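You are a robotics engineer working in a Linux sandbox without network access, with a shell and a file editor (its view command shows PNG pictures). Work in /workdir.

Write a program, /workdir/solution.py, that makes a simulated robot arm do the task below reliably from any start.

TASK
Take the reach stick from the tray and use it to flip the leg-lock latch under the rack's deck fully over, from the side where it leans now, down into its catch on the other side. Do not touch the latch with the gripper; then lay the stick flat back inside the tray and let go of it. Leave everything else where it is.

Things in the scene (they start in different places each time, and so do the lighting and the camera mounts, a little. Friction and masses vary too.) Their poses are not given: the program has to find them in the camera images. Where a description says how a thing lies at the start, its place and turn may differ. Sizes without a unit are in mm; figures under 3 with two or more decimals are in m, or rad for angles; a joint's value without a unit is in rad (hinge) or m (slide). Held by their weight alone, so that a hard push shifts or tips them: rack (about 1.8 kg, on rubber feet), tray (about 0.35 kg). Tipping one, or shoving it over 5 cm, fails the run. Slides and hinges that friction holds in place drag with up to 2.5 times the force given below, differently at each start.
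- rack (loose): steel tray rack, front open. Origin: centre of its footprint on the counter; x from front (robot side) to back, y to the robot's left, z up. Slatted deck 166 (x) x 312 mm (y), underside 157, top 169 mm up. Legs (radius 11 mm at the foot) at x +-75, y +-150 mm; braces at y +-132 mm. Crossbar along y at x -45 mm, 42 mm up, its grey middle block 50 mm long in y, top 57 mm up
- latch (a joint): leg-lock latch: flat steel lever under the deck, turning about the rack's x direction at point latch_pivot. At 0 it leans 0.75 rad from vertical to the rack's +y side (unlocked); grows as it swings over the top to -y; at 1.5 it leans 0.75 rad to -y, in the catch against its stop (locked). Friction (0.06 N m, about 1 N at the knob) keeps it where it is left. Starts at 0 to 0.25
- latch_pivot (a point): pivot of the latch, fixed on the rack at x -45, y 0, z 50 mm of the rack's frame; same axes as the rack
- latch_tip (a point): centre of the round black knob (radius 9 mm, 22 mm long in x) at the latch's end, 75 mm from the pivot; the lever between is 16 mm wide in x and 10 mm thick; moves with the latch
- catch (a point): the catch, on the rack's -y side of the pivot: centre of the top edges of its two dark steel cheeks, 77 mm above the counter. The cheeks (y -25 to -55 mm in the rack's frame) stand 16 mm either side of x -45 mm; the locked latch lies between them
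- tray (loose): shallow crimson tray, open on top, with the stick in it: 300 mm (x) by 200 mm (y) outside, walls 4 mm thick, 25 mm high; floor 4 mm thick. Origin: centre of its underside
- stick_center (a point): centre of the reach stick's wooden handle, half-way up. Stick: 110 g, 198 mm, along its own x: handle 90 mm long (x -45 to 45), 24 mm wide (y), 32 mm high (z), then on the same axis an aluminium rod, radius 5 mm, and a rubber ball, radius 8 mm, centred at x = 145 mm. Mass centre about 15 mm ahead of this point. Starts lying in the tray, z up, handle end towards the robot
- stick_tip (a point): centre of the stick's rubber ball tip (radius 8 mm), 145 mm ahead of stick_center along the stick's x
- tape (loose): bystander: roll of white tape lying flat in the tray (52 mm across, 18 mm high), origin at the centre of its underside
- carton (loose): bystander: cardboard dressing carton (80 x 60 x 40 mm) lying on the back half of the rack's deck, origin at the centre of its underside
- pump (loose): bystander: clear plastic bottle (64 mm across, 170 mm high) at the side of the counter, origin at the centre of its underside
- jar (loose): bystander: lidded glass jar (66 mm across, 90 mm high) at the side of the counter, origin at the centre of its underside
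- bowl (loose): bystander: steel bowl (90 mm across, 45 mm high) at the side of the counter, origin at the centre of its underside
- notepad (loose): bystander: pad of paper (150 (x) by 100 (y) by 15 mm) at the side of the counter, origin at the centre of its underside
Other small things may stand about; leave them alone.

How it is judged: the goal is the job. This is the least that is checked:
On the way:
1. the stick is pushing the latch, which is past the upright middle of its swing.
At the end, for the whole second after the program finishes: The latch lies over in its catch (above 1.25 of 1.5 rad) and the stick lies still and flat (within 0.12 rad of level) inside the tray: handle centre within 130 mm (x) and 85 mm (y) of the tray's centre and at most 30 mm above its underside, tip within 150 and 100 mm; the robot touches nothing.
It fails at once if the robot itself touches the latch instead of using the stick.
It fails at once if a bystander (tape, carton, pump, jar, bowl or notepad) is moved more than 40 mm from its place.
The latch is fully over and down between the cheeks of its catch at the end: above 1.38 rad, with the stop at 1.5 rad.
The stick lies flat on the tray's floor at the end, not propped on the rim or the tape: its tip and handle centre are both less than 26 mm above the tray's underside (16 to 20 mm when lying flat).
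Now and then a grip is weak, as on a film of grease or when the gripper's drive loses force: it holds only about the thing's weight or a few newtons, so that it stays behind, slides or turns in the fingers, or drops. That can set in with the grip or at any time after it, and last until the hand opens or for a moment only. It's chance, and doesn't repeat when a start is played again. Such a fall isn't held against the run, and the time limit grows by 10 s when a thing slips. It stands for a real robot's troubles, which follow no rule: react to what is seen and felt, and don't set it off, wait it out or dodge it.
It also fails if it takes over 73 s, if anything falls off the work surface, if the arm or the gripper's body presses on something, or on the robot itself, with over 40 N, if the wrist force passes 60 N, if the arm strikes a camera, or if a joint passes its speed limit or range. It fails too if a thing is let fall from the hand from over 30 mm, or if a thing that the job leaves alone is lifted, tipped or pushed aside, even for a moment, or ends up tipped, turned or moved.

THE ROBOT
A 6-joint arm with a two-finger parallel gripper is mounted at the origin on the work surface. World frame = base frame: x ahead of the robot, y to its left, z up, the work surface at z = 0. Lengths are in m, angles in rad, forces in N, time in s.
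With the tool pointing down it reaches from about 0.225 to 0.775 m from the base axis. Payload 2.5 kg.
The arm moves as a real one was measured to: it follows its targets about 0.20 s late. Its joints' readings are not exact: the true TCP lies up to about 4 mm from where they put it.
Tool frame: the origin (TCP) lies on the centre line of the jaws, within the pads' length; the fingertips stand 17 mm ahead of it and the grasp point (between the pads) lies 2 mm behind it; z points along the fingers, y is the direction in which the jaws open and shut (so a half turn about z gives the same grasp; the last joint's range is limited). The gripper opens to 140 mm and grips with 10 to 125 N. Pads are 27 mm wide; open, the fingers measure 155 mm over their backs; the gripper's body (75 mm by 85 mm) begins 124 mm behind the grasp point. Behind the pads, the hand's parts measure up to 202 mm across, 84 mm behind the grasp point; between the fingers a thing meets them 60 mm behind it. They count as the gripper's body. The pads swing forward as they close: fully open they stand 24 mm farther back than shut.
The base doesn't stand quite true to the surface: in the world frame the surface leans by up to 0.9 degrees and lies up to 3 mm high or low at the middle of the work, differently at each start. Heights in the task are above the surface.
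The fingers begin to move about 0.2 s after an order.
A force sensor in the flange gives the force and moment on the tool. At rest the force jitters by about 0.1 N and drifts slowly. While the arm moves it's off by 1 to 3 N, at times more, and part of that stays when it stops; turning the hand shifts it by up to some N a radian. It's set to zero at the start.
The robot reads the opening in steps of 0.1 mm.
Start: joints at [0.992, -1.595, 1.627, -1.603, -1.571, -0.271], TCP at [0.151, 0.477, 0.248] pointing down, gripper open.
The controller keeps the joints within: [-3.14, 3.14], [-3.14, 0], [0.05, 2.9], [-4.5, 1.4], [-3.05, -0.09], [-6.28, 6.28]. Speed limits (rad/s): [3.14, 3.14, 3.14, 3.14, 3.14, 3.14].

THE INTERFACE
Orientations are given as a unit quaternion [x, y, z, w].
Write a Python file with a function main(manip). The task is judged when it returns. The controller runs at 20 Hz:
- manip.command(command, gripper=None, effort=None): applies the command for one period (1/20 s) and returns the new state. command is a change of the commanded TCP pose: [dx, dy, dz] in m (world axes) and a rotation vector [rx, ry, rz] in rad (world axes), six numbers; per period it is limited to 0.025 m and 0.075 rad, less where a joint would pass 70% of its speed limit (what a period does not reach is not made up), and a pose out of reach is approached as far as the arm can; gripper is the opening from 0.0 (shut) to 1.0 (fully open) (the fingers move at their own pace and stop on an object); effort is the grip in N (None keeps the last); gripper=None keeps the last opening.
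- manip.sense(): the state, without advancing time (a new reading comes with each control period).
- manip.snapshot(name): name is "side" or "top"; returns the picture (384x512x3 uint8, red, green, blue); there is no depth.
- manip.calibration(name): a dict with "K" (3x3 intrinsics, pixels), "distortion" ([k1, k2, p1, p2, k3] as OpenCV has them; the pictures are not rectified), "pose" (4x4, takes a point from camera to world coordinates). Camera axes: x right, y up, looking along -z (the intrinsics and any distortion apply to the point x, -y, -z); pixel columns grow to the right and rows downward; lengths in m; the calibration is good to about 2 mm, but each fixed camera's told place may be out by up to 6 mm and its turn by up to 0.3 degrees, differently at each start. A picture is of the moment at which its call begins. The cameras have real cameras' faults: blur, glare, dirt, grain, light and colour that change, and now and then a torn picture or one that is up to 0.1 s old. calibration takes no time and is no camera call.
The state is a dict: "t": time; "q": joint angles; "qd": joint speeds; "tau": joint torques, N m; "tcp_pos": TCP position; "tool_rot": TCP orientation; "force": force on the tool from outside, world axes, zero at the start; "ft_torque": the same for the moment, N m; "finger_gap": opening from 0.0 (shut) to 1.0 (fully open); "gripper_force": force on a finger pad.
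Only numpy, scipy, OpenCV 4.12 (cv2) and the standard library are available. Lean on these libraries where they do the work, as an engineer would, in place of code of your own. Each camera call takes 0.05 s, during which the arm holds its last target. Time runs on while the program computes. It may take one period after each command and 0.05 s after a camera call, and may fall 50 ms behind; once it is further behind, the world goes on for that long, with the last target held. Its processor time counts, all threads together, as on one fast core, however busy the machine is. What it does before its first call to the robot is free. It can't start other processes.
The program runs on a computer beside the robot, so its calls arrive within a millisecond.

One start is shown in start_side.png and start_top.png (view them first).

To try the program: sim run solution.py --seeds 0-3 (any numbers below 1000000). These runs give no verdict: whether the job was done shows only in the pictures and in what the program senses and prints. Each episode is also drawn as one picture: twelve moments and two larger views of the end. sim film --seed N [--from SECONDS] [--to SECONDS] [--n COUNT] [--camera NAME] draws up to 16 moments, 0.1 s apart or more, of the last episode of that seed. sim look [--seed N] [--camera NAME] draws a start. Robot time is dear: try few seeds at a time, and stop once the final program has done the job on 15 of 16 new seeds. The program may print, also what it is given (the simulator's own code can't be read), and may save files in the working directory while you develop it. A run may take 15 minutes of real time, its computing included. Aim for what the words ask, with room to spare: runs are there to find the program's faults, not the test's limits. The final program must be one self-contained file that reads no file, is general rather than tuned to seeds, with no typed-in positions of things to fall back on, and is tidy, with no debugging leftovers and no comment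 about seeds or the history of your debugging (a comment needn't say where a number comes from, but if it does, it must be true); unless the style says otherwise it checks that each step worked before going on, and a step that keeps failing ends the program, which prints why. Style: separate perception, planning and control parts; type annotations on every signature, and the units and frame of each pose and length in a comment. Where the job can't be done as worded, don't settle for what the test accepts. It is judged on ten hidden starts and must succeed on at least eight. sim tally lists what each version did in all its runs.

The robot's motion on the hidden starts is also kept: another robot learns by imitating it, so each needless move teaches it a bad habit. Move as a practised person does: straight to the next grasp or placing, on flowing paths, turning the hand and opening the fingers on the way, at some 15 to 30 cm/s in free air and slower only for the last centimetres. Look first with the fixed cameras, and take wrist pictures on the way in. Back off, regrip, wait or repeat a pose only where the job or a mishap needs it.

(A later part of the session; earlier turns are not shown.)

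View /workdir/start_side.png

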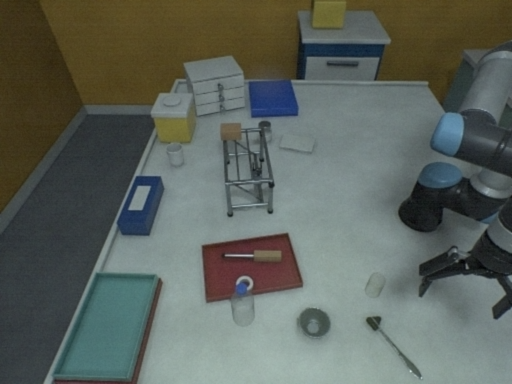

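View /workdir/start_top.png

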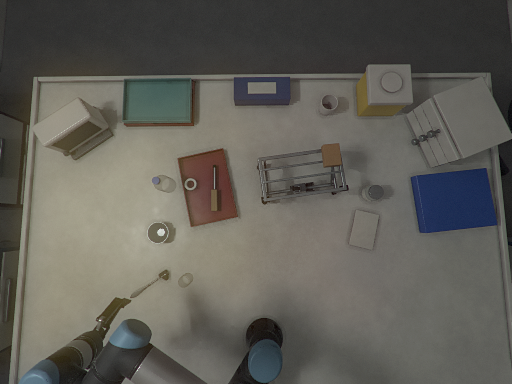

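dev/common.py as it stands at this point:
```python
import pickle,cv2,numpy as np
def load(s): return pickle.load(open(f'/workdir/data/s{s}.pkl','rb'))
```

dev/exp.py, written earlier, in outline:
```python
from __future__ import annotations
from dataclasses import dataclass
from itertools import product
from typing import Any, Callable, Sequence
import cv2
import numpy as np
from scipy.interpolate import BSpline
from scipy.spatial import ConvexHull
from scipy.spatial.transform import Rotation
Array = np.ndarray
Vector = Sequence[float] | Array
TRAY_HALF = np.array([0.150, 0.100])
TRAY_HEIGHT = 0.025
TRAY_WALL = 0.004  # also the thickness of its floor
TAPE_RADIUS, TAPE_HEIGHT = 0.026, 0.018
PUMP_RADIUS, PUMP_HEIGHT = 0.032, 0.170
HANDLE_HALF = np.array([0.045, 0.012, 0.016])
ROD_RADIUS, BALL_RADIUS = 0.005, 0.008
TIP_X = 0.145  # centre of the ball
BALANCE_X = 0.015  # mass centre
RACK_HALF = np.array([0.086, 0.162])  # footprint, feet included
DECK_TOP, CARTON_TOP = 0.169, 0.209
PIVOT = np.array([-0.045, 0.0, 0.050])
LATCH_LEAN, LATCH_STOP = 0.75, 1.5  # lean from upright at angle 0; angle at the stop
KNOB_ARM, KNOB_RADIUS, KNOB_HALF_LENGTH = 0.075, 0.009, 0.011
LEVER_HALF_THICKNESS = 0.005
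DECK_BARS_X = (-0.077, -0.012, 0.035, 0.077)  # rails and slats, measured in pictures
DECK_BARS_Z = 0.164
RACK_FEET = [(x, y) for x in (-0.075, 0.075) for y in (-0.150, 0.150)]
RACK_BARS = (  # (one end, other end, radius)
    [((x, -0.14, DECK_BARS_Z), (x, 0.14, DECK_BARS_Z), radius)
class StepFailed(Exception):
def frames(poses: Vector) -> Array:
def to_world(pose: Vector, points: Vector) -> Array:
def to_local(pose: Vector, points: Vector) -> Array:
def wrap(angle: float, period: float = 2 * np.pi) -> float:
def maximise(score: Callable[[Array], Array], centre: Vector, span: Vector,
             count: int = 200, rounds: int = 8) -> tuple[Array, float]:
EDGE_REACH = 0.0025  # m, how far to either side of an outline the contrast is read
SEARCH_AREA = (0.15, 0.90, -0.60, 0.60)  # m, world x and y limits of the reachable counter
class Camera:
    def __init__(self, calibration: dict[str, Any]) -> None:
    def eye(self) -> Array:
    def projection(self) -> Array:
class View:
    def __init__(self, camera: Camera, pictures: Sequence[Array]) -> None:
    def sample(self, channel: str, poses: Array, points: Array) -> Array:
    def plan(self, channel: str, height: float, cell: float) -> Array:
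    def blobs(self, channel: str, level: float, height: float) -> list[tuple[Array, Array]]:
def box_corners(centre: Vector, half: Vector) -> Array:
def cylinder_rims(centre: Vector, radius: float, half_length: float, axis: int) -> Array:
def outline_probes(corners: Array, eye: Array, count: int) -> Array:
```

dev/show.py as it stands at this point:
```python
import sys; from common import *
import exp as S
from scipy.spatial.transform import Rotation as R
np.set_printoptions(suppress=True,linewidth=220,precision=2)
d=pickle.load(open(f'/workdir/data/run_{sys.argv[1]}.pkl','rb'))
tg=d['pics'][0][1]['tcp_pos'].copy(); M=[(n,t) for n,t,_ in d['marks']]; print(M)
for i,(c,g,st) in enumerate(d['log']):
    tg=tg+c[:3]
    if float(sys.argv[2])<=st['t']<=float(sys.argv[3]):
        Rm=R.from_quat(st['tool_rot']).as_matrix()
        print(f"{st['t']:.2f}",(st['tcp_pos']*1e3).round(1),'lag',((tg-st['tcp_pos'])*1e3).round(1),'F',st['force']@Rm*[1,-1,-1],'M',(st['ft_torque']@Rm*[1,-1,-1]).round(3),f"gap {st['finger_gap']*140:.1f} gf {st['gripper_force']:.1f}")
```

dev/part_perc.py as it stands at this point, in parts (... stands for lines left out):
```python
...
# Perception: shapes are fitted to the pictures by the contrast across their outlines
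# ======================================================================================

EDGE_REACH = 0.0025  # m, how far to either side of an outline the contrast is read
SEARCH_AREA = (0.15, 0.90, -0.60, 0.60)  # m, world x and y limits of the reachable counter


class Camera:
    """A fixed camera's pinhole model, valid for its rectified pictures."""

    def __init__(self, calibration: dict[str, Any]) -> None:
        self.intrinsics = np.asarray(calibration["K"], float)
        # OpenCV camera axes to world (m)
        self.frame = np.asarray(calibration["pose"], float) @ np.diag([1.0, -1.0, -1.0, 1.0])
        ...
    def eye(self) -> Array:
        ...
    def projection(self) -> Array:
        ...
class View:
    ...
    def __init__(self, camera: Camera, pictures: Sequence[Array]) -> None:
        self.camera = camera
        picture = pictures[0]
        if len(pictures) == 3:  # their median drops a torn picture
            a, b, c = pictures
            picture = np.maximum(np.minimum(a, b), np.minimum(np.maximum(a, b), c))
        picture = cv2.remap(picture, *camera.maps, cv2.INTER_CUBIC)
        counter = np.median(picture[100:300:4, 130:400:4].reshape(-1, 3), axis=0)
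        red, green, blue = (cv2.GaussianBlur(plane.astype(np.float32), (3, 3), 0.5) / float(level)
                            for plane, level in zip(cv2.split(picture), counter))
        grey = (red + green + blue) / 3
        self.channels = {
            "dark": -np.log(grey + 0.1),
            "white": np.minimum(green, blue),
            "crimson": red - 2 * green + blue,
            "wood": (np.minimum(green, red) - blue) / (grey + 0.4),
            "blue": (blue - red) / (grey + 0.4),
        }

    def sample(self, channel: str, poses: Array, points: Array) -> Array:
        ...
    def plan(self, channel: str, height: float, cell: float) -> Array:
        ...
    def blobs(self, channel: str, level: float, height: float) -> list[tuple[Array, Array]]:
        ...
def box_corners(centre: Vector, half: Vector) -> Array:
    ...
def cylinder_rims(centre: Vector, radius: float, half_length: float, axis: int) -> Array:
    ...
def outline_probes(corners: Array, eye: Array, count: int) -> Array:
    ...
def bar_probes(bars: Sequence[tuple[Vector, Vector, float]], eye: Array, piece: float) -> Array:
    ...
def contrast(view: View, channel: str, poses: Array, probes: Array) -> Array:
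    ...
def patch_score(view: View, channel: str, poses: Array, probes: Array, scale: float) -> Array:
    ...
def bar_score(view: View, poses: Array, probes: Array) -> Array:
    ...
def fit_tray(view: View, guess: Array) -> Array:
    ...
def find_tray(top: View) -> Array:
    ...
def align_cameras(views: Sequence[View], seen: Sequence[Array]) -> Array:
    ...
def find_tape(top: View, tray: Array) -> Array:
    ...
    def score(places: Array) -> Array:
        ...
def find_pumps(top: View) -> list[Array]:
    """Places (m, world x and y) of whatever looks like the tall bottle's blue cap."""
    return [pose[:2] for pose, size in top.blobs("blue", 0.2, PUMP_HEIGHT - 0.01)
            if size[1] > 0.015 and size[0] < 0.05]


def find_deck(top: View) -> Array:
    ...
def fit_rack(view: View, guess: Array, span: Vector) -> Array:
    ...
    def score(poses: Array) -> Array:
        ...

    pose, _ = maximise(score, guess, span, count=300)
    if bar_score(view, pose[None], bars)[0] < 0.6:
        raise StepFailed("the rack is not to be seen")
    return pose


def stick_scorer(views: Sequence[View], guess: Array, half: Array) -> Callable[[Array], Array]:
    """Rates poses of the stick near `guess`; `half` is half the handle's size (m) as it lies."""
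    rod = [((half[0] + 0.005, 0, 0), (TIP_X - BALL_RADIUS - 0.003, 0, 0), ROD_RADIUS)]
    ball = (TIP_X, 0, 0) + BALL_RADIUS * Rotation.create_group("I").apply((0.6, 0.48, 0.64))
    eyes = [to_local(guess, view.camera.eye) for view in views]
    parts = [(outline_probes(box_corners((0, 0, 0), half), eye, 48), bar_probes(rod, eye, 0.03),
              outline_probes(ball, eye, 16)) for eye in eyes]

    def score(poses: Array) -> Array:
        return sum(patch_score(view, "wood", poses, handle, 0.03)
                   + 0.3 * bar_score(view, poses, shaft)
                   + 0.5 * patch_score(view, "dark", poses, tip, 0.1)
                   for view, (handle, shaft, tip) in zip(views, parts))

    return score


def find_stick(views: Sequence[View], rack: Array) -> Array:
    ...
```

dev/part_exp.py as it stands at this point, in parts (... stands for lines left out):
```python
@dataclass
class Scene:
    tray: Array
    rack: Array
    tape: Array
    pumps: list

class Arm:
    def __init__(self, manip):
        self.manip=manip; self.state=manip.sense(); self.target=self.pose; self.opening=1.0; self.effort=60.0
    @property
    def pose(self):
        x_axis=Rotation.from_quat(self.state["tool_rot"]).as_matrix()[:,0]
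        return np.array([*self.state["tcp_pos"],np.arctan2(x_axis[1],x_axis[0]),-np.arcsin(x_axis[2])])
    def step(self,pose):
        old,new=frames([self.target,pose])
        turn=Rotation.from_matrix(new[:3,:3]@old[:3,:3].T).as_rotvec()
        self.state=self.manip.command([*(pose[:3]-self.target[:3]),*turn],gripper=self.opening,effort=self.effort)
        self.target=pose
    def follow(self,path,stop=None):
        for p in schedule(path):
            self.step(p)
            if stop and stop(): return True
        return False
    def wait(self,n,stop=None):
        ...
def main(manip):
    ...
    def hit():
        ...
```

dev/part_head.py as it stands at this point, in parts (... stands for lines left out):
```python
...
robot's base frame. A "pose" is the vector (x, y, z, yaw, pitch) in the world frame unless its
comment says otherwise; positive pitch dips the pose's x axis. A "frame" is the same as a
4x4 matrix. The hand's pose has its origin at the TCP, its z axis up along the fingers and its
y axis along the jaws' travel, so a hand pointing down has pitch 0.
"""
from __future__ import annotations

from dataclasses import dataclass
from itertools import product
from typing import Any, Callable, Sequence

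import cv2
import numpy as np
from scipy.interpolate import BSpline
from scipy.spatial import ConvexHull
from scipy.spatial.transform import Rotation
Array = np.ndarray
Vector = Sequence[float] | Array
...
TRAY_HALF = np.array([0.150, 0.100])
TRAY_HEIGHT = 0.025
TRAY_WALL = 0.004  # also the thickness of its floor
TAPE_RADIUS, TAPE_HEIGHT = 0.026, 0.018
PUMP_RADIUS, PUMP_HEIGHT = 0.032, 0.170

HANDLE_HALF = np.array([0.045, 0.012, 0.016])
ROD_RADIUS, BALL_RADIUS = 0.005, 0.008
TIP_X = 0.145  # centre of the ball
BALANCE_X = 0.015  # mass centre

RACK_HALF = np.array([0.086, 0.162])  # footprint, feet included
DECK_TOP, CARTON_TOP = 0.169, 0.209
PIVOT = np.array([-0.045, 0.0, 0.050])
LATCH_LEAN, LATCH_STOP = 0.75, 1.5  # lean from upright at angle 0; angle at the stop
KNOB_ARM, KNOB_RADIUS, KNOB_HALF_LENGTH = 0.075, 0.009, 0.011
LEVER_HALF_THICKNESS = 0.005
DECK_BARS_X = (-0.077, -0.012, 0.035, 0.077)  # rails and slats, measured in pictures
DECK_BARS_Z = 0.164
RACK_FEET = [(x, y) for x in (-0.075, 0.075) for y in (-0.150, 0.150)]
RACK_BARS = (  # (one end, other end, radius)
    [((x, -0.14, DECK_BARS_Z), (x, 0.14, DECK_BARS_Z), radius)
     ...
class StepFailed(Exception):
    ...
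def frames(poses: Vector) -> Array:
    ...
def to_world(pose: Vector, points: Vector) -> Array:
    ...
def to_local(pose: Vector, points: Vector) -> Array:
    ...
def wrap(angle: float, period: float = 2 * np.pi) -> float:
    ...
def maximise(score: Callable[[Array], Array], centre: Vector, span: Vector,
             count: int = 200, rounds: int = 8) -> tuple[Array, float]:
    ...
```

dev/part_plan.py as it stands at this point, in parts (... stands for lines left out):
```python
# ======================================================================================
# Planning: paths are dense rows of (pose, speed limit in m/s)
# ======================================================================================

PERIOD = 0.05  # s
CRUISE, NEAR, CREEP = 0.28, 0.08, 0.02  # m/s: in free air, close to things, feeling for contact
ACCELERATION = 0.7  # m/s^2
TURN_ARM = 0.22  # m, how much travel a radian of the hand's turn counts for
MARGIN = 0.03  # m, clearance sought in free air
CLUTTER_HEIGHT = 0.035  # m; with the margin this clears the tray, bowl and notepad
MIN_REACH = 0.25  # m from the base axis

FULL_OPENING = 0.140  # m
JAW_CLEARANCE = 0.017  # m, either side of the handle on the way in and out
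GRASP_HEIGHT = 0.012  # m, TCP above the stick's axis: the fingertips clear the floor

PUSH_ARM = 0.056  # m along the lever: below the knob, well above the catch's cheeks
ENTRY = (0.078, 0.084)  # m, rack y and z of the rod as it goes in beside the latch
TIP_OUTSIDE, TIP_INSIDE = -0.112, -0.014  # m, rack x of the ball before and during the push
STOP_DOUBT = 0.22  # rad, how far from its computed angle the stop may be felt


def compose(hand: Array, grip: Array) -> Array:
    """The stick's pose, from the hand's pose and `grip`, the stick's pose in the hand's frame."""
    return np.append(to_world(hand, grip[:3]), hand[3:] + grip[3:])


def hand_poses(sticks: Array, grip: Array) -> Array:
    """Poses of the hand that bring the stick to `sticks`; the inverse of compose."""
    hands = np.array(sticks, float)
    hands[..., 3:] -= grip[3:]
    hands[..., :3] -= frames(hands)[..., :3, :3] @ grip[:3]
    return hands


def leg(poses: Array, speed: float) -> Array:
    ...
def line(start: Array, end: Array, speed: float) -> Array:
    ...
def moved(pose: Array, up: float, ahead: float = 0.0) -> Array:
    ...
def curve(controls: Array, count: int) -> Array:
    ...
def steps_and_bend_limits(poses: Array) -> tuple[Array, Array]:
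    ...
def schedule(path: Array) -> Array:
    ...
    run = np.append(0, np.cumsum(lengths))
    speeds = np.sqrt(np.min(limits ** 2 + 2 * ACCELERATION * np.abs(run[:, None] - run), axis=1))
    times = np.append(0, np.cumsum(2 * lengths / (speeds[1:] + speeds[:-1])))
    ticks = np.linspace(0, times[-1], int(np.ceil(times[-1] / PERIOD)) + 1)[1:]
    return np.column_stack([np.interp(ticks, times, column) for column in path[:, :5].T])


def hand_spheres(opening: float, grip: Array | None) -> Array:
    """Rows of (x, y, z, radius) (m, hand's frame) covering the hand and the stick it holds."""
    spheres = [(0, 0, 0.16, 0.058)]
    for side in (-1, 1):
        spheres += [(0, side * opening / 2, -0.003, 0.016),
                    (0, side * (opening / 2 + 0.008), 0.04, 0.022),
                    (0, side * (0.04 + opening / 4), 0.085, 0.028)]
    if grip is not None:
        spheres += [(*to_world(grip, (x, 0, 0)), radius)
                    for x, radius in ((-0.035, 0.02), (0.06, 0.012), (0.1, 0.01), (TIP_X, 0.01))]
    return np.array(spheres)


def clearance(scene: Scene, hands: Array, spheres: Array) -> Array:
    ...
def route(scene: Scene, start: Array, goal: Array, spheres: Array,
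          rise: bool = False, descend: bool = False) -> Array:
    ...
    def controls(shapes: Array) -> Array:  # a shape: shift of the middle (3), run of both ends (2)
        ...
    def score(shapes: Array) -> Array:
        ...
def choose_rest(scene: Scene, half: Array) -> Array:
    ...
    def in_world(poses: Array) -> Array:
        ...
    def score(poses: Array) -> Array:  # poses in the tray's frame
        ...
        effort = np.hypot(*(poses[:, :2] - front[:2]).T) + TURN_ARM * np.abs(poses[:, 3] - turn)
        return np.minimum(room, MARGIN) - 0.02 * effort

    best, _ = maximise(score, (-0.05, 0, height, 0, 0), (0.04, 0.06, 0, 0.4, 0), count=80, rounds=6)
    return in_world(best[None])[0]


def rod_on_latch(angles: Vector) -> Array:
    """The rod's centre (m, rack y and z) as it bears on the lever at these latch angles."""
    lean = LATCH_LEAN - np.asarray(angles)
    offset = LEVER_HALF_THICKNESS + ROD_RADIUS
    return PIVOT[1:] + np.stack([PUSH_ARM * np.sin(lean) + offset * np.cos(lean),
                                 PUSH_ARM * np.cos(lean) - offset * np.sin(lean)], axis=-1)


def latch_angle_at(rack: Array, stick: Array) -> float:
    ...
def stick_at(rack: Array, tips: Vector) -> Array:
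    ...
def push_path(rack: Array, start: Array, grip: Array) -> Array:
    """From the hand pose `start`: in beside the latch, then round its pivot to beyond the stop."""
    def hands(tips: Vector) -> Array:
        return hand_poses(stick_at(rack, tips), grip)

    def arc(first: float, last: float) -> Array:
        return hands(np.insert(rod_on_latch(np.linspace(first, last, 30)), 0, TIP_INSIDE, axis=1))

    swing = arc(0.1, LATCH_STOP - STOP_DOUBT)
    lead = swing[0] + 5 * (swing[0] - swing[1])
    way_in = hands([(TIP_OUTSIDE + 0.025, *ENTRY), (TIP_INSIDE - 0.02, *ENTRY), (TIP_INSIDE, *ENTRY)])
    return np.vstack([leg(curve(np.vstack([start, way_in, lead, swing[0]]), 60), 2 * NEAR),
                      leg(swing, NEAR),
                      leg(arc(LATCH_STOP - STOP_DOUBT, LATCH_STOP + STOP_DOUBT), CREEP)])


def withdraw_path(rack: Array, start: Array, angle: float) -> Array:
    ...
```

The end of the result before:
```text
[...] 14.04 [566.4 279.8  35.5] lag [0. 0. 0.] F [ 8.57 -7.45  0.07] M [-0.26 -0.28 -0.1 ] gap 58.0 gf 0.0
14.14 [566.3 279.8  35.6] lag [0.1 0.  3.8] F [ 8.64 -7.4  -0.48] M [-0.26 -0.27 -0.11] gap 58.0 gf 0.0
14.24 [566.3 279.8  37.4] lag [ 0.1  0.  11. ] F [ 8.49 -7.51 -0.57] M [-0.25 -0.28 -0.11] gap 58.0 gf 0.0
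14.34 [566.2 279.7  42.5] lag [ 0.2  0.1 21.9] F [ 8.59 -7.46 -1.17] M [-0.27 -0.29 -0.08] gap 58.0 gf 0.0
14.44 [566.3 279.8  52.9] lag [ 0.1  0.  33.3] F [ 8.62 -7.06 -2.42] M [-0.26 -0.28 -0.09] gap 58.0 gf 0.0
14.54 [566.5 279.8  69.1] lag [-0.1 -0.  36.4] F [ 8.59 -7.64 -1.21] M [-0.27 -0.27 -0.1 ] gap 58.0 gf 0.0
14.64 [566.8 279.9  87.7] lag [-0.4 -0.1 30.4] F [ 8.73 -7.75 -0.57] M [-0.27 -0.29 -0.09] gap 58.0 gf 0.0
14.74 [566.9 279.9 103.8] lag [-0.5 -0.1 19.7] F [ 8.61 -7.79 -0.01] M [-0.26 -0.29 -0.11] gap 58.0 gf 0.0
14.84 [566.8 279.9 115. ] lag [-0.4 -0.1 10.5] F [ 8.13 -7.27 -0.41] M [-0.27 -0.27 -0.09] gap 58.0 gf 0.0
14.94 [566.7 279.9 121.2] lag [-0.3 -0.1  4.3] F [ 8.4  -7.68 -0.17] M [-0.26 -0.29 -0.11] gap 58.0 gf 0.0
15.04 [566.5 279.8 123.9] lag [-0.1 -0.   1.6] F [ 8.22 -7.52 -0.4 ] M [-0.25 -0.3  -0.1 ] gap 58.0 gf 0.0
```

```bash
cd /workdir/dev; cat > v3.py <<'E'
import sys; from common import *
import exp as S
from scipy.spatial.transform import Rotation as R
rows=[]
for h in sys.argv[1:]:
    d=pickle.load(open(f'/workdir/data/run_{h}.pkl','rb')); sc=d['marks'][0][2]; row=[]
    for n,st,im in d['pics'][6:12]:
        c=S.Camera(d['cal'][n]); c.frame=sc['frames'][n=='side']; im=cv2.remap(im,*c.maps,cv2.INTER_CUBIC)
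        pr=lambda p:(lambda h:h[...,:2]/h[...,2:])(np.asarray(p)@c.projection[:,:3].T+c.projection[:,3])
        pts=st['tcp_pos']+R.from_quat(st['tool_rot']).apply([(x-.015,0,.012) for x in (-.045,.045,.1,.145)])
        if len(row)>=4: pts[:,2]=.02
        o=(pr(pts[2])-40).astype(int); Z=4
        v=cv2.resize(np.clip(im[o[1]:o[1]+80,o[0]:o[0]+80,::-1]/np.percentile(im,70)*190,0,255).astype(np.uint8),None,fx=Z,fy=Z,interpolation=cv2.INTER_CUBIC)
        for u in (pr(pts)-o+.5)*Z-.5: cv2.circle(v,tuple(u.round().astype(int)),1,(0,255,0),-1)
        for u in (pr(S.to_world(sc['rack'],[S.PIVOT+(0,.075*np.sin(l),.075*np.cos(l)) for l in(.75,-.75)]))-o+.5)*Z-.5: cv2.circle(v,tuple(u.round().astype(int)),1,(0,0,255),-1)
        row.append(v)
    rows.append(np.hstack(row))
cv2.imwrite('/tmp/z.png',np.vstack(rows))
E
python3 v3.py 8191205f 60f2faf5; python3 show.py 60f2faf5 8.6 11 | cut -c1-170
```

View /tmp/z.png

```text
[('scene', 0.5167), ('close', 4.2167), ('lift', 5.2167), ('pre', 7.2667), ('push', 7.7667), ('out', 10.5167), ('back', 12.0667), ('open', 14.0167), ('up', 14.7167)]
8.62 [429.5 193.9  96. ] lag [18.7 -0.8 -1.6] F [-2.78  2.25 -1.69] M [ 0.1  -0.07  0.01] gap 20.3 gf 65.3
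8.67 [434.5 194.8  95.6] lag [18.7 -7.4 -1.3] F [-3.53  2.36 -1.28] M [ 0.12 -0.07 -0.  ] gap 20.3 gf 65.3
8.72 [439.3 194.2  95.2] lag [ 18.1 -12.4   0.3] F [-3.36  2.35 -1.56] M [ 0.15 -0.05  0.  ] gap 20.3 gf 65.3
8.77 [444.1 192.1  95. ] lag [ 16.5 -14.7   3.1] F [-2.71  1.8  -1.41] M [ 0.09 -0.05  0.01] gap 20.3 gf 65.3
8.82 [448.6 188.8  95.2] lag [ 14.1 -14.6   6.2] F [-3.52  1.03 -1.46] M [ 0.03 -0.03  0.01] gap 20.3 gf 65.3
8.87 [452.6 185.1  96.1] lag [ 11.7 -13.3   8.1] F [-3.9   1.26 -1.54] M [-0.02 -0.02  0.01] gap 20.3 gf 65.3
8.92 [456.1 181.5  97.8] lag [  9.8 -12.1   8.9] F [-3.97  1.97 -1.95] M [-0.03  0.01  0.01] gap 20.3 gf 65.3
8.97 [459.  178.1  99.9] lag [  8.7 -11.4   9.2] F [-3.73  1.09 -1.68] M [-0.01  0.01  0.02] gap 20.3 gf 65.3
9.02 [461.5 175.  102.2] lag [  8.1 -11.1   9. ] F [-3.84  0.88 -1.94] M [-0.01  0.02 -0.01] gap 20.3 gf 65.3
9.07 [463.8 172.1 104.5] lag [  7.8 -11.    8.5] F [-3.33  1.3  -1.36] M [0.01 0.04 0.  ] gap 20.3 gf 65.3
9.12 [465.9 169.2 106.8] lag [  7.7 -11.2   7.9] F [-3.8   1.45 -0.95] M [0.01 0.03 0.01] gap 20.3 gf 65.3
9.17 [467.7 166.5 108.8] lag [  7.9 -11.5   7.2] F [-3.62  3.83 -2.34] M [0.82 0.13 0.24] gap 20.3 gf 65.2
9.22 [469.6 163.7 110.7] lag [  8.1 -11.9   6.4] F [-3.24  3.95 -1.58] M [0.85 0.13 0.25] gap 20.3 gf 65.2
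9.27 [471.6 160.8 112.5] lag [  8.3 -12.1   5.5] F [-3.36  4.37 -2.23] M [0.87 0.11 0.25] gap 20.3 gf 65.2
9.32 [473.7 157.8 114. ] lag [  8.4 -12.4   4.5] F [-3.37  4.23 -1.75] M [0.87 0.1  0.27] gap 20.3 gf 65.2
9.37 [475.8 154.7 115.3] lag [  8.5 -12.6   3.5] F [-3.88  3.62 -1.31] M [0.9  0.11 0.26] gap 20.3 gf 65.3
9.42 [477.9 151.6 116.4] lag [  8.6 -12.7   2.5] F [-3.59  4.42 -1.47] M [0.89 0.09 0.24] gap 20.3 gf 65.3
9.47 [480.1 148.5 117.2] lag [  8.6 -12.8   1.4] F [-3.5   4.34 -1.18] M [0.88 0.1  0.24] gap 20.3 gf 65.3
9.52 [482.2 145.2 117.7] lag [  8.6 -12.9   0.4] F [-3.78  4.39 -0.57] M [0.87 0.1  0.26] gap 20.3 gf 65.3
9.57 [484.4 142.  118. ] lag [  8.6 -12.8  -0.7] F [-3.55  4.09 -0.21] M [0.85 0.12 0.27] gap 20.3 gf 65.3
9.62 [486.6 138.8 118. ] lag [  8.4 -12.7  -1.7] F [-3.98  4.23 -0.13] M [0.84 0.1  0.25] gap 20.3 gf 65.3
9.67 [488.8 135.6 117.7] lag [  7.8 -11.7  -2.3] F [-3.48  3.45 -0.66] M [0.83 0.11 0.26] gap 20.3 gf 65.3
9.72 [490.8 132.5 117.2] lag [ 6.4 -9.6 -2.3] F [-3.5   3.68 -0.37] M [0.81 0.03 0.24] gap 20.3 gf 65.3
9.77 [492.7 129.7 116.6] lag [ 5.  -7.6 -2. ] F [-3.61  3.45  0.04] M [ 0.73 -0.02  0.23] gap 20.3 gf 65.3
9.82 [494.2 127.4 116. ] lag [ 4.  -6.  -1.8] F [-3.23  3.08 -0.  ] M [ 0.71 -0.03  0.23] gap 20.3 gf 65.3
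9.87 [495.4 125.6 115.4] lag [ 3.3 -5.  -1.7] F [-3.39  3.05 -0.41] M [ 0.69 -0.03  0.22] gap 20.3 gf 65.3
9.92 [496.4 124.2 114.9] lag [ 2.9 -4.3 -1.6] F [-3.71  3.56 -0.49] M [ 0.67 -0.02  0.21] gap 20.3 gf 65.3
9.97 [497.2 123.  114.5] lag [ 2.6 -3.8 -1.6] F [-3.75  3.31 -0.83] M [ 0.66 -0.04  0.2 ] gap 20.3 gf 65.3
10.02 [497.9 122.  114.1] lag [ 2.4 -3.5 -1.6] F [-3.34  3.52 -0.46] M [ 0.65 -0.04  0.18] gap 20.3 gf 65.3
10.07 [498.5 121.  113.6] lag [ 2.2 -3.3 -1.6] F [-3.13  3.16 -0.16] M [ 0.65 -0.04  0.19] gap 20.3 gf 65.3
10.12 [499.  120.2 113.2] lag [ 2.1 -3.2 -1.7] F [-3.45  3.08  0.11] M [ 0.63 -0.05  0.18] gap 20.3 gf 65.4
10.17 [499.6 119.4 112.8] lag [ 2.1 -3.1 -1.7] F [-3.32  3.25  0.64] M [ 0.62 -0.06  0.18] gap 20.3 gf 65.4
10.22 [500.1 118.6 112.3] lag [ 2.  -3.1 -1.8] F [-3.26  2.65  0.07] M [ 0.62 -0.04  0.17] gap 20.3 gf 65.4
10.27 [500.6 117.9 111.8] lag [ 2.  -3.  -1.8] F [-3.32  2.77  0.23] M [ 0.61 -0.04  0.18] gap 20.3 gf 65.4
10.32 [501.1 117.2 111.4] lag [ 2.  -3.  -1.9] F [-3.34  2.74  0.18] M [ 0.6  -0.07  0.17] gap 20.3 gf 65.4
10.37 [501.6 116.5 110.9] lag [ 1.9 -2.9 -2. ] F [-3.46  2.93  0.27] M [ 0.59 -0.06  0.17] gap 20.3 gf 65.4
10.42 [502.1 115.7 110.4] lag [ 1.9 -2.9 -2. ] F [-3.41  3.15  0.1 ] M [ 0.58 -0.06  0.17] gap 20.3 gf 65.4
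10.47 [502.5 115.1 109.9] lag [ 1.9 -2.9 -2.1] F [-3.69  4.76  1.84] M [ 1.18 -0.06  0.35] gap 20.3 gf 65.6
10.52 [502.9 114.6 109.4] lag [ 1.9 -3.1 -2.2] F [-4.22  6.73  3.76] M [ 1.95 -0.06  0.55] gap 20.3 gf 65.8
10.57 [503.3 114.2 108.9] lag [-0.8  1.1  1.2] F [-4.65  9.13  4.96] M [ 2.64 -0.11  0.75] gap 20.3 gf 66.1
10.62 [503.4 114.1 108.6] lag [-1.8  2.5  2.9] F [-4.45  8.71  5.41] M [ 2.63 -0.13  0.76] gap 20.3 gf 66.2
10.67 [503.2 114.6 109.1] lag [-3.2  4.3  5.2] F [-4.08  6.75  4.14] M [ 1.88 -0.26  0.54] gap 20.3 gf 65.9
10.72 [502.7 115.3 110. ] lag [-4.6  5.1  6.3] F [-3.17  2.63  0.79] M [ 0.6  -0.34  0.18] gap 20.3 gf 65.5
10.77 [501.7 116.2 111.3] lag [-5.4  4.2  6. ] F [-3.55  1.01 -1.73] M [-0.02  0.06 -0.02] gap 20.3 gf 65.3
10.82 [500.5 117.4 112.8] lag [-7.   1.4  4.7] F [-3.01  1.61 -1.32] M [ 0.02 -0.02 -0.01] gap 20.3 gf 65.3
10.87 [498.9 118.3 114.3] lag [-9.5 -2.2  3.3] F [-3.04  1.52 -1.  ] M [ 0.04 -0.05  0.01] gap 20.3 gf 65.3
10.92 [496.9 118.4 115.3] lag [-12.8  -5.8   2.2] F [-2.31  1.22 -1.14] M [ 0.06 -0.04  0.  ] gap 20.3 gf 65.3
10.97 [494.2 117.6 116.2] lag [-16.5  -9.3   1.4] F [-2.13  1.4  -0.36] M [ 0.04 -0.09  0.01] gap 20.3 gf 65.3
```

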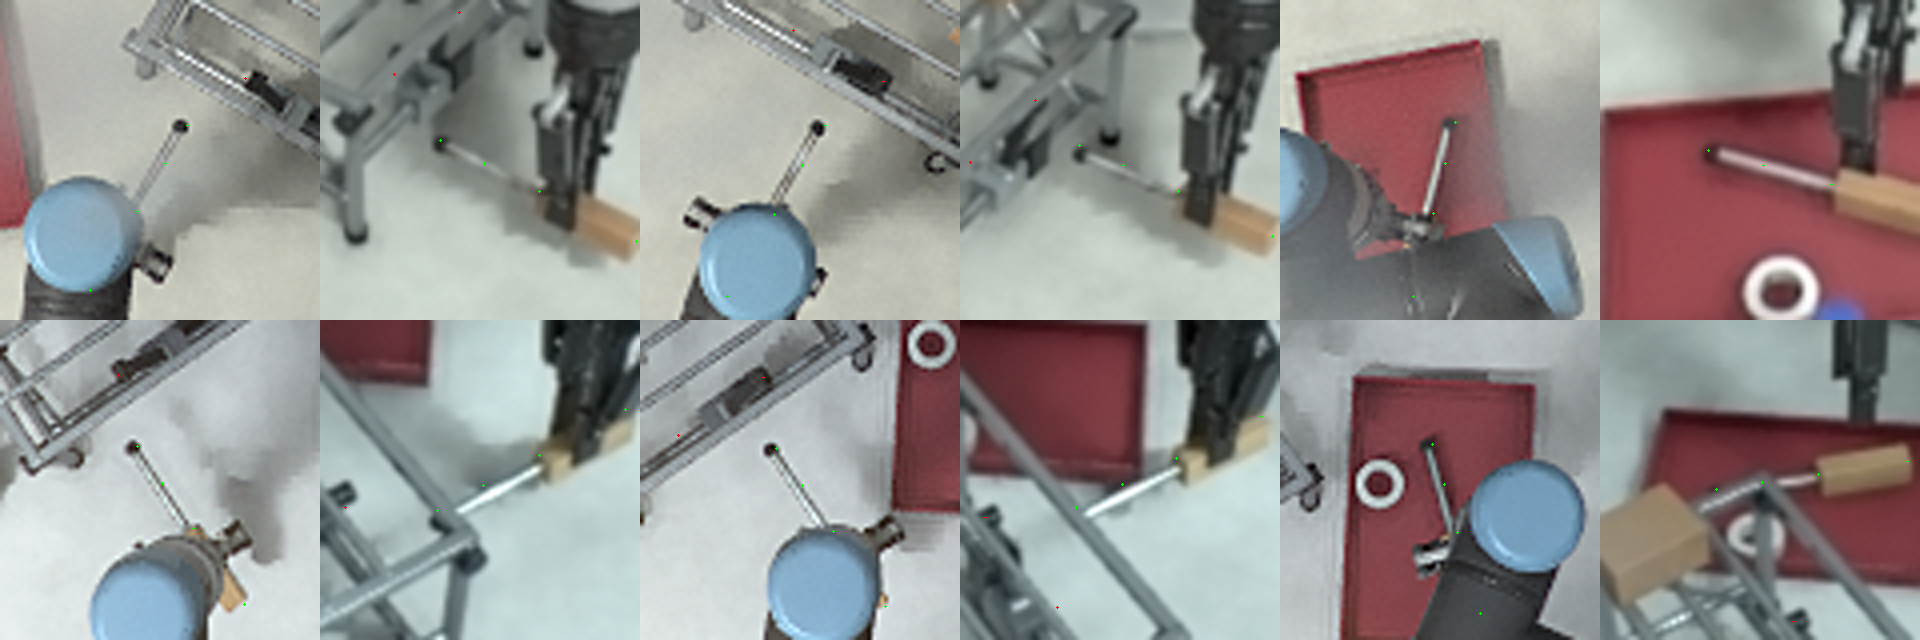

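```bash
cd /workdir; python3 - <<'E'
s=open('dev/part_perc.py').read()
s=s.replace('''"wood": (np.minimum(green, red) - blue) / (grey + 0.4),''','''"wood": np.maximum(np.minimum(green, red) - blue, 0) / (grey + 0.4),''')
s=s.replace('top.blobs("blue", 0.2,','top.blobs("blue", 0.12,')
a=s.index('def stick_scorer')
s=s[:a]+'''def see_latch_angle(views: Sequence[View], rack: Array) -> float:
    """The latch's rough angle (rad), from where its black knob is."""
    angles = np.linspace(0, LATCH_STOP, 31)
    lean = LATCH_LEAN - angles
    knobs = PIVOT + KNOB_ARM * np.column_stack([0 * lean, np.sin(lean), np.cos(lean)])
    poses = np.column_stack([to_world(rack, knobs), np.tile(rack[3:], (len(angles), 1))])
    knob = cylinder_rims((0, 0, 0), KNOB_RADIUS, KNOB_HALF_LENGTH, 0)
    score = 0
    for view in views:
        probes = outline_probes(knob, to_local(poses[15], view.camera.eye), 24)
        score += (patch_score(view, "dark", poses, probes, 0.2)
                  + view.sample("dark", poses, 0.5 * knob).mean(axis=1))
    return float(angles[np.argmax(score)])


class StickModel:
    """Rates poses of the stick near the pose `guess`; `half` is half the handle's size (m)."""

    BALL = BALL_RADIUS * Rotation.create_group("I").apply((0.6, 0.48, 0.64)) + (TIP_X, 0, 0)
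    ROD = [((HANDLE_HALF[0] + 0.005, 0, 0), (TIP_X - BALL_RADIUS - 0.003, 0, 0), ROD_RADIUS)]

    def __init__(self, views: Sequence[View], guess: Array, half: Array) -> None:
        eyes = [to_local(guess, view.camera.eye) for view in views]
        self.parts = [(view, outline_probes(box_corners((0, 0, 0), half), eye, 48),
                       bar_probes(self.ROD, eye, 0.03), outline_probes(self.BALL, eye, 16))
                      for view, eye in zip(views, eyes)]

    def evidence(self, poses: Array) -> Array:
        """Evidence by view, by part (handle, rod, ball) and by pose."""
        return np.array([(patch_score(view, "wood", poses, handle, 0.03),
                          0.3 * bar_score(view, poses, rod),
                          0.5 * patch_score(view, "dark", poses, ball, 0.1))
                         for view, handle, rod, ball in self.parts])

    def score(self, poses: Array) -> Array:
        """All the evidence for each pose."""
        return self.evidence(poses).sum(axis=(0, 1))

    def is_at(self, pose: Array) -> bool:
        """Whether both of the stick's ends show at this pose."""
        handle, rod, ball = self.evidence(pose[None])[..., 0].max(axis=0)
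        return handle > 0.4 and rod + ball > 0.9


def find_lying_stick(views: Sequence[View], tray: Array,
                     expected: Array | None) -> Stick | None:
    """The stick wherever it lies; it is also sought at the pose `expected`, if there is one."""
    guesses = [] if expected is None else [expected]
    for pose, size in views[0].blobs("wood", 0.08, 0.03):
        if 0.06 < size[0] < 0.11 and 0.015 < size[1] < 0.05:
            guesses += [np.array([*pose[:2], 0.02, wrap(pose[3] + turn), 0]) for turn in (0, np.pi)]
    fits = [maximise(StickModel(views, guess, HANDLE_HALF).score, guess,
                     (0.012, 0.012, 0.012, 0.12, 0.3), count=100) for guess in guesses]
    if not fits:
        return None
    rough = max(fits, key=lambda fit: fit[1])[0]
    models = {tuple(half): StickModel(views, rough, half) for half in (HANDLE_HALF, HANDLE_ON_SIDE)}
    (pose, _), half = max(((maximise(model.score, rough, (0.004, 0.004, 0.006, 0.04, 0.08), count=80),
                            half) for half, model in models.items()), key=lambda fit: fit[0][1])
    if not models[half].is_at(pose):
        return None
    # Lying flat, its height is known better from what it lies on than from the pictures.
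    in_tray = np.all(np.abs(to_local(tray, pose[:3])[:2]) < TRAY_HALF)
    flat_height = half[2] + TRAY_WALL * in_tray
    if abs(pose[4]) < 0.1:
        pose[4] = 0.0
    if pose[2] < flat_height + 0.011:
        pose[2] = flat_height + half[0] * abs(np.sin(pose[4]))
    return Stick(pose, np.array(half))


def see_grip(views: Sequence[View], hand: Array, grip: Array, half: Array) -> Array | None:
    """The stick's pose in the hand's frame, last known as `grip`; None if it doesn't show."""
    def grips(shapes: Array) -> Array:  # a shape: the ball's place (m, hand's frame), and pitch
        axes = np.column_stack([np.cos(shapes[:, 3]), 0 * shapes[:, 3], -np.sin(shapes[:, 3])])
        return np.column_stack([shapes[:, :3] - TIP_X * axes, 0 * shapes[:, 3], shapes[:, 3]])

    def refine(near: Array) -> tuple[Array, float]:
        model = StickModel(views, compose(hand, near), half)
        shape, found = maximise(lambda shapes: model.score(compose(hand, grips(shapes))),
                                (*to_world(near, (TIP_X, 0, 0)), near[4]),
                                (0.012, 0.010, 0.012, 0.08), count=100)
        fitted = grips(shape[None])[0]
        return fitted, found if model.is_at(compose(hand, fitted)) else -np.inf

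    model = StickModel(views, compose(hand, grip), half)
    slipped, _ = maximise(lambda grips: model.score(compose(hand, grips)),
                          (-0.005, 0, -0.01, 0, 0), (0.045, 0.008, 0.03, 0, 0.9), count=400)
    (kept, kept_score), (slipped, slipped_score) = refine(grip), refine(slipped)
    if max(kept_score, slipped_score) == -np.inf:
        return None
    return slipped if slipped_score > kept_score + 0.2 else kept


def survey(views: Sequence[View]) -> tuple[Scene, Stick | None]:
    """Everything the job needs from the first look; `views` are the top and the side one."""
    top, side = views
    rough = find_tray(top)
    tray = align_cameras(views, [fit_tray(view, rough) for view in views])
    tape, pumps, stick = find_tape(top, tray), find_pumps(top), find_lying_stick(views, tray, None)
    rack = fit_rack(top, find_deck(top), (0.012, 0.018, 0, 0.06, 0))
    rack = align_cameras(views, [rack, fit_rack(side, rack, (0.012, 0.022, 0, 0.03, 0))])
    return Scene(tray, rack, tape, pumps), stick


'''
s=s.replace('''class Camera:''','''@dataclass
class Scene:
    """The things that stay where they are."""

    tray: Array  # pose
    rack: Array  # pose
    tape: Array  # m, world: centre of its top face
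    pumps: list[Array]  # m, world x and y


@dataclass
class Stick:
    """The stick where it lies."""

    pose: Array  # of the handle's centre
    half: Array  # m, half the handle's length, width and height as it lies


class Camera:''',1)
open('dev/part_perc.py','w').write(s)

s=open('dev/part_head.py').read()
s=s.replace("ROD_RADIUS, BALL","HANDLE_ON_SIDE = HANDLE_HALF[[0, 2, 1]]\nROD_RADIUS, BALL")
s=s.replace('''def wrap(''','''def compose(hand: Array, grip: Array) -> Array:
    """Pose(s) of the stick, from the hand's pose and `grip`, the stick's pose(s) in its frame."""
    return np.concatenate([to_world(hand, grip[..., :3]), hand[3:] + grip[..., 3:]], axis=-1)


def wrap(''')
s=s.replace("from dataclasses","from collections import deque\nfrom dataclasses")
open('dev/part_head.py','w').write(s)

s=open('dev/part_plan.py').read()
a=s.index('def compose'); b=s.index('def hand_poses'); s=s[:a]+s[b:]
s=s.replace("CRUISE, NEAR, CREEP = 0.28, 0.08, 0.02  # m/s: in free air, close to things, feeling for contact",
"CRUISE, BRISK = 0.28, 0.16  # m/s: in free air, and in or just above the rack and the tray\nNEAR, SLOW, CREEP = 0.08, 0.035, 0.014  # m/s: close to things, close to contact, feeling for it")
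s=s.replace("STOP_DOUBT = 0.22  # rad, how far from its computed angle the stop may be felt","STOP_DOUBT = 0.3  # rad, how far from its computed angle the stop may be felt\nHOVER = 0.03  # m, length of the straight run on to and off the stick's resting place")
s=s.replace("2 * NEAR","BRISK")
a=s.index('def hand_spheres'); b=s.index('def rod_on_latch')
s=s[:a]+'''def jaw_opening(half: Array) -> float:
    """The opening (m) with which to take or leave a handle of half size `half` (m)."""
    return 2 * (half[1] + JAW_CLEARANCE)


def hand_spheres(opening: float) -> Array:
    """Rows of (x, y, z, radius) (m, hand's frame) that cover the hand at this opening (m)."""
    spheres = [(0, 0, 0.16, 0.058)]
    for side in (-1, 1):
        spheres += [(0, side * opening / 2, -0.003, 0.016),
                    (0, side * (opening / 2 + 0.008), 0.04, 0.022),
                    (0, side * (0.04 + opening / 4), 0.085, 0.028)]
    return np.array(spheres)


def stick_spheres(grip: Array) -> Array:
    """Like hand_spheres, for the stick held at the pose `grip` in the hand's frame."""
    return np.array([(*to_world(grip, (x, 0, 0)), radius)
                     for x, radius in ((-0.035, 0.02), (0.06, 0.012), (0.1, 0.01), (TIP_X, 0.01))])


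def clearance(scene: Scene, hands: Array, opening: float, grip: Array | None = None,
              floor: float = -np.inf) -> Array:
    """Least distance (m) to the tall things and the height `floor` (m), for each hand pose.

    A held stick could drop, so it is not let over the tall things either.
    """
    spheres = hand_spheres(opening)
    is_hand = np.ones(len(spheres), bool)
    if grip is not None:
        spheres = np.vstack([spheres, stick_spheres(grip)])
        is_hand = np.pad(is_hand, (0, len(spheres) - len(is_hand)))
    frame = frames(hands)
    x, y, z = np.moveaxis(frame[..., :3, :3] @ spheres[:, :3].T + frame[..., :3, 3:], -2, 0)
    carton = moved(scene.rack, 0, RACK_HALF[0] / 2)
    boxes = [(scene.rack, *RACK_HALF, DECK_TOP), (carton, 0.06, RACK_HALF[1], CARTON_TOP)]
    boxes += [((*place, 0, 0), PUMP_RADIUS, PUMP_RADIUS, PUMP_HEIGHT) for place in scene.pumps]
    distance = z - floor
    for pose, half_x, half_y, top in boxes:
        cos, sin, dx, dy = np.cos(pose[3]), np.sin(pose[3]), x - pose[0], y - pose[1]
        gaps = np.array([np.abs(cos * dx + sin * dy) - half_x,
                         np.abs(cos * dy - sin * dx) - half_y, np.where(is_hand, z - top, -1.0)])
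        outside = np.sqrt(np.sum(np.maximum(gaps, 0) ** 2, axis=0))
        distance = np.minimum(distance, outside + np.minimum(gaps.max(axis=0), 0))
    return np.min(distance - spheres[:, 3], axis=-1)


def route(scene: Scene, start: Array, goal: Array, opening: float, grip: Array | None = None,
          rise: bool = False, descend: bool = False) -> Array:
    """The quickest smooth, clear path between two hand poses, with the jaws at `opening` (m).

    With `rise` it leaves along the hand's z axis, and with `descend` it arrives along it.
    """
    def spline(shapes: Array, count: int) -> Array:
        """A shape: shift of the middle (m, world), its turn (rad), the run of both ends (m)."""
        rows = np.tile([start, start, (start + goal) / 2, goal, goal], (len(shapes), 1, 1))
        rows[:, 2, :4] += shapes[:, :4]
        for row, end, upright, run in ((1, start, rise, shapes[:, 4:5]),
                                       (3, goal, descend, shapes[:, 5:6])):
            if upright:
                rows[:, row, :3] += run * frames(end)[:3, 2]
            else:
                rows[:, row] += (rows[:, 2] - end) * 0.4
        return curve(rows, count)

    def room(poses: Array) -> Array:
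        return np.minimum(clearance(scene, poses, opening, grip, CLUTTER_HEIGHT),
                          np.hypot(poses[..., 0], poses[..., 1]) - MIN_REACH + MARGIN)

    def score(shapes: Array) -> Array:
        poses = spline(shapes, 24)
        lengths, bend_limits = steps_and_bend_limits(poses)
        duration = np.sum(lengths[:, 1:] / np.minimum(CRUISE, bend_limits), axis=1)
        squeeze = np.maximum(wanted - room(poses[:, 1:-1]), 0).max(axis=1)
        return -duration - lengths[:, 0] / CRUISE - 5000 * squeeze ** 2

    # An end may itself lie inside the margin; the allowance for that fades along the way.
    ends = np.minimum(room(np.array([start, goal])), MARGIN)
    wanted = np.interp(np.arange(22), (0, 5, 16, 21), (ends[0], MARGIN, MARGIN, ends[1]))
    for reach in (0.12, 0.25, 0.4):  # m, how far the middle may be shifted
        shape, _ = maximise(score, (-reach / 2, 0, 0.05, 0, 0.06, 0.07),
                            (reach, reach, reach, 2 * reach, 0.045, 0.055), count=50, rounds=7)
        poses = spline(shape[None], 120)[0]
        if room(poses).min() > min(ends.min() - 0.004, 0.015) and room(poses[30:90]).min() > 0.015:
            return leg(poses, CRUISE)
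    raise StepFailed("there is no clear way for the hand")


def room_in_tray(scene: Scene, sticks: Array, points: Array) -> tuple[Array, Array]:
    """How far (m) inside the tray's walls, and from the tape, points on a stick come to lie.

    `points` are in the stick's frame (m); the results have a row for each pose in `sticks`.
    """
    frame = frames(sticks)
    places = points @ frame[:, :3, :3].transpose(0, 2, 1) + frame[:, None, :3, 3]
    inside = TRAY_HALF - TRAY_WALL - np.abs(to_local(scene.tray, places)[..., :2])
    return (inside.min(axis=-1),
            np.linalg.norm((places - scene.tape)[..., :2], axis=-1) - TAPE_RADIUS)


def stick_room(scene: Scene, sticks: Array, half: Array) -> Array:
    """The space (m) between the stick and the tray's walls or the tape, for each pose."""
    outline = [(x, side * half[1], 0) for x in (-half[0], 0, half[0]) for side in (-1, 1)]
    outline += [(x, side * ROD_RADIUS, 0) for x in (0.07, 0.095, 0.12, TIP_X + BALL_RADIUS)
                for side in (-1, 1)]
    return np.minimum(*room_in_tray(scene, sticks, np.array(outline))).min(axis=1)


def finger_room(scene: Scene, sticks: Array, half: Array, along: float) -> Array:
    """Like stick_room, for the ground the fingers cover when they grasp at the stick's x `along`."""
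    reach = np.linspace(half[1], jaw_opening(half) / 2 + 0.008, 4)
    swept = np.array([(along + x, side * y, 0) for x in (-0.014, 0, 0.014) for y in reach
                      for side in (-1, 1)])
    inside, from_tape = room_in_tray(scene, sticks, swept)
    from_walls = np.maximum(inside.min(axis=1), -inside.max(axis=1) - TRAY_WALL)
    return np.minimum(from_walls, from_tape.min(axis=1))


def lies_in_tray(scene: Scene, stick: Stick) -> bool:
    """Whether the stick lies flat on the tray's floor, on neither the rim nor the tape."""
    return stick.pose[4] == 0 and stick_room(scene, stick.pose[None], stick.half)[0] > -0.002


def choose_grip(scene: Scene, stick: Stick) -> Array:
    """The stick's pose in the hand's frame: at its balance, unless the fingers lack room there."""
    places = BALANCE_X + 0.005 * np.arange(-9, 4)
    room = np.array([finger_room(scene, stick.pose[None], stick.half, x)[0] for x in places])
    best = np.argmax(np.minimum(room, 0.008) - 0.1 * np.abs(places - BALANCE_X))
    height = GRASP_HEIGHT - (HANDLE_HALF[2] - stick.half[2])
    if room[best] < 0:  # hemmed in: keep the fingertips above the walls
        height = max(height, TRAY_HEIGHT + 0.002 + FINGERTIP - stick.pose[2])
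    return np.array([-places[best], 0, -height, 0, 0])


def choose_rest(scene: Scene, half: Array) -> Array:
    """Pose at which to lay the stick: room all round, and little travel and turn to get there."""
    front = to_world(scene.rack, (TIP_OUTSIDE - TIP_X, 0, 0))

    def score(in_tray: Array) -> Array:
        poses = compose(scene.tray, in_tray)
        hands = hand_poses(poses, np.array([-BALANCE_X, 0, -GRASP_HEIGHT, 0, 0]))
        room = np.minimum.reduce([stick_room(scene, poses, half),
                                  finger_room(scene, poses, half, BALANCE_X),
                                  clearance(scene, hands, jaw_opening(half))])
        effort = (np.linalg.norm(poses[:, :3] - front, axis=1)
                  + TURN_ARM * np.abs(poses[:, 3] - scene.rack[3]))
        return np.minimum(room, MARGIN) - 0.02 * effort

    best, _ = maximise(score, (-0.05, 0, TRAY_WALL + half[2], 0, 0), (0.04, 0.06, 0, 0.4, 0),
                       count=80, rounds=6)
    return compose(scene.tray, best)


def lift_path(scene: Scene, start: Array, opening: float, grip: Array) -> Array:
    """From the grasp at the hand pose `start` upwards; first backwards if the rod is under the rack."""
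    backs = np.array([moved(start, 0.004, -back) for back in np.arange(0, 0.2, 0.01)])
    free = np.argmax(clearance(scene, backs, opening, grip) > 0.01)
    if free == 0:
        return line(start, moved(start, HOVER), BRISK)
    return leg(curve(np.array([start, backs[0], backs[free], backs[free],
                               moved(backs[free], HOVER)]), 40), NEAR)


def aside_pose(hand: Array) -> Array:
    """A pose drawn in and to the right of the hand pose `hand`, out of both cameras' way."""
    bearing = np.arctan2(hand[1], hand[0]) - 0.5
    return np.array([0.3 * np.cos(bearing), 0.3 * np.sin(bearing), 0.25, hand[3], 0])


'''+s[b:]
s=s.replace("GRASP_HEIGHT = 0.012","FINGERTIP = 0.017  # m beyond the TCP\nGRASP_HEIGHT = 0.012")
s=s.replace("MIN_REACH = 0.25","MIN_REACH = 0.26")
a=s.index('    swing = arc(');
s=s[:a]+'''    slow_from, creep_from = LATCH_STOP - 1.2 * STOP_DOUBT, LATCH_STOP - 0.5 * STOP_DOUBT
    swing = arc(0.1, slow_from)
    lead = swing[0] + 6 * (swing[0] - swing[1])
    way_in = hands([(x, *ENTRY) for x in (TIP_OUTSIDE + 0.025, TIP_INSIDE - 0.02, TIP_INSIDE)])
    return np.vstack([leg(curve(np.vstack([start, way_in, lead, swing[0]]), 60), BRISK),
                      leg(swing, NEAR), leg(arc(slow_from, creep_from), SLOW),
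                      leg(arc(creep_from, LATCH_STOP + STOP_DOUBT), CREEP)])


def off_lever(rack: Array, start: Array, angle: float) -> Array:
    """The hand pose `start`, moved so that the ball clears the lever, which is at `angle`."""
    lean = min(LATCH_LEAN - angle, 0)
    away = 0.012 * np.array([0, np.cos(lean), -np.sin(lean)])
    return start + np.pad(frames(rack)[:3, :3] @ away, (0, 2))


def withdraw_path(rack: Array, start: Array, off: Array, grip: Array) -> Array:
    """From the hand pose `start` by way of `off`, back along the stick and out of the rack."""
    stick = compose(off, grip)
    depth = max(to_local(rack, to_world(stick, (TIP_X, 0, 0)))[0] - TIP_OUTSIDE, 0)
    out = np.pad(-depth / np.cos(stick[4]) * frames(stick)[:3, 0], (0, 2))
    out[2] = max(out[2], CLUTTER_HEIGHT + MARGIN + FINGERTIP - off[2])
    return leg(curve(np.array([start, off, off, off + 0.3 * out, off + out]), 50), BRISK)


'''
open('dev/part_plan.py','w').write(s)
E
cat > dev/part_ctl.py <<'E'
# ======================================================================================
# Control: the robot's motions and senses, then the job's steps
# ======================================================================================

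GRIP_EFFORT = 60.0  # N
EMPTY_GAP = 0.012  # m: jaws closer than this hold nothing
BUMP_FORCE = 12.0  # N, a sudden change that means something was run into
TOUCH_FORCE = 3.0  # N, a sudden lift that means the floor was reached
STOP_FORCE = 4.0  # N sideways at the rod: more than the latch's friction gives near its stop
JAM_FORCE = 6.5  # N sideways at the rod: more than it gives anywhere
SLIP_SHIFT, SLIP_TURN = 0.014, 0.12  # m and rad in the fingers that call for a new grip
MAX_TRIES = 6


class Mishap(Exception):
    """Something went wrong that another try may put right; the message says what."""


class Robot:
    """Follows paths, and reads the arm's senses and the cameras."""

    CAMERAS = ("top", "side")

    def __init__(self, manip: Any) -> None:
        self.manip = manip
        self.cameras = [Camera(manip.calibration(name)) for name in self.CAMERAS]
        self.state = manip.sense()
        self.target = np.zeros(5)  # the hand pose last commanded
        self.target = self.pose
        self.opening = FULL_OPENING  # m, as ordered
        self.holding = False
        self.forces = deque([self.state["force"]], maxlen=8)  # N, world
        self.trail = deque([self.target], maxlen=6)  # the hand's latest poses

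    @property
    def pose(self) -> Array:
        """The hand's pose as the joints read it."""
        x, y, z = Rotation.from_quat(self.state["tool_rot"]).apply((1, 0, 0))
        yaw = self.target[3] + wrap(np.arctan2(y, x) - self.target[3])
        return np.array([*self.state["tcp_pos"], yaw, -np.arcsin(z)])

    @property
    def gap(self) -> float:
        """The jaws' opening (m)."""
        return self.state["finger_gap"] * FULL_OPENING

    @property
    def grips_firmly(self) -> bool:
        """Whether the jaws press on something about as hard as ordered."""
        return self.gap > EMPTY_GAP and self.state["gripper_force"] > 0.6 * GRIP_EFFORT

    @property
    def jolt(self) -> Array:
        """The force's change (N, world) over the last moments; the reading itself drifts."""
        return self.state["force"] - np.median(self.forces, axis=0)

    def step(self, pose: Array) -> None:
        """Command the hand to `pose` for one period."""
        old, new = frames([self.target, pose])[:, :3, :3]
        turn = Rotation.from_matrix(new @ old.T).as_rotvec()
        self.forces.append(self.state["force"])
        self.state = self.manip.command([*(pose[:3] - self.target[:3]), *turn],
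                                        gripper=self.opening / FULL_OPENING, effort=GRIP_EFFORT)
        self.target = pose
        self.trail.append(self.pose)
        if self.holding and self.gap < EMPTY_GAP:
            self.holding = False
            raise Mishap("the stick slipped out of the fingers")

    def wait(self, seconds: float, until: Callable[[], bool] = lambda: False) -> bool:
        """Hold still for up to `seconds`; True if `until` came true."""
        for _ in range(round(seconds / PERIOD)):
            if until():
                return True
            self.step(self.target)
        return until()

    def follow(self, path: Array, until: Callable[[], bool] = lambda: False,
               settle: bool = True) -> bool:
        """Run along `path`; True if `until` came true and stopped the hand where it was.

        With `settle`, it also watches while the arm, which runs late, catches up.
        """
        poses = schedule(path)
        for index, pose in enumerate(np.pad(poses, ((0, 10 * settle), (0, 0)), "edge")):
            self.step(pose)
            if until():
                self.jump_back(self.pose)
                return True
            if np.linalg.norm(self.jolt) > BUMP_FORCE:
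                self.jump_back(self.trail[0])
                self.wait(0.4)
                raise Mishap("the hand or the stick ran into something")
            if index >= len(poses) - 1 and np.linalg.norm(self.pose[:3] - pose[:3]) < 0.0015:
                break
        return False

    def jump_back(self, pose: Array) -> None:
        """Take the target, which runs ahead of the arm, back to `pose` as fast as is allowed."""
        change = np.abs(pose - self.target)
        periods = int(max(np.linalg.norm(change[:3]) / 0.02, change[3:].sum() / 0.06)) + 1
        for between in np.linspace(self.target, pose, periods + 1)[1:]:
            self.step(between)

    def look(self, pictures: int = 1) -> list[View]:
        """The top and the side view, each from 1 or 3 pictures."""
        shots = [[self.manip.snapshot(name) for name in self.CAMERAS] for _ in range(pictures)]
        self.state = self.manip.sense()
        return [View(camera, own) for camera, own in zip(self.cameras, zip(*shots))]


class Job:
    """The steps of the job, each checked before the next."""

    def __init__(self, robot: Robot) -> None:
        self.robot = robot
        self.scene, stick = survey(robot.look(3))
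        if stick is None:
            raise StepFailed("the stick is not to be seen")
        self.stick = stick  # where it last lay
        self.taken = self.grip = np.zeros(5)  # its pose in the hand's frame: as taken, and now
        self.locked = False
        self.undisturbed = True

    def run(self) -> None:
        """Do the job, picking up from wherever a mishap leaves it."""
        robot, trouble = self.robot, ""
        for _ in range(MAX_TRIES):
            try:
                approach = None if robot.holding else self.pick_up()
                if not self.locked:
                    self.flip_latch(approach)
                    approach = None
                self.lay_down(approach)
                trouble = "the stick does not lie flat in the tray" if self.locked else self.trouble
            except Mishap as mishap:
                trouble = str(mishap)
            if not robot.holding:
                self.find_stick_again()
                if self.locked and lies_in_tray(self.scene, self.stick):
                    return
            print(f"{robot.state['t']:.1f} s: {trouble}")
        raise StepFailed(f"{trouble}, after {MAX_TRIES} tries")
E
echo
```

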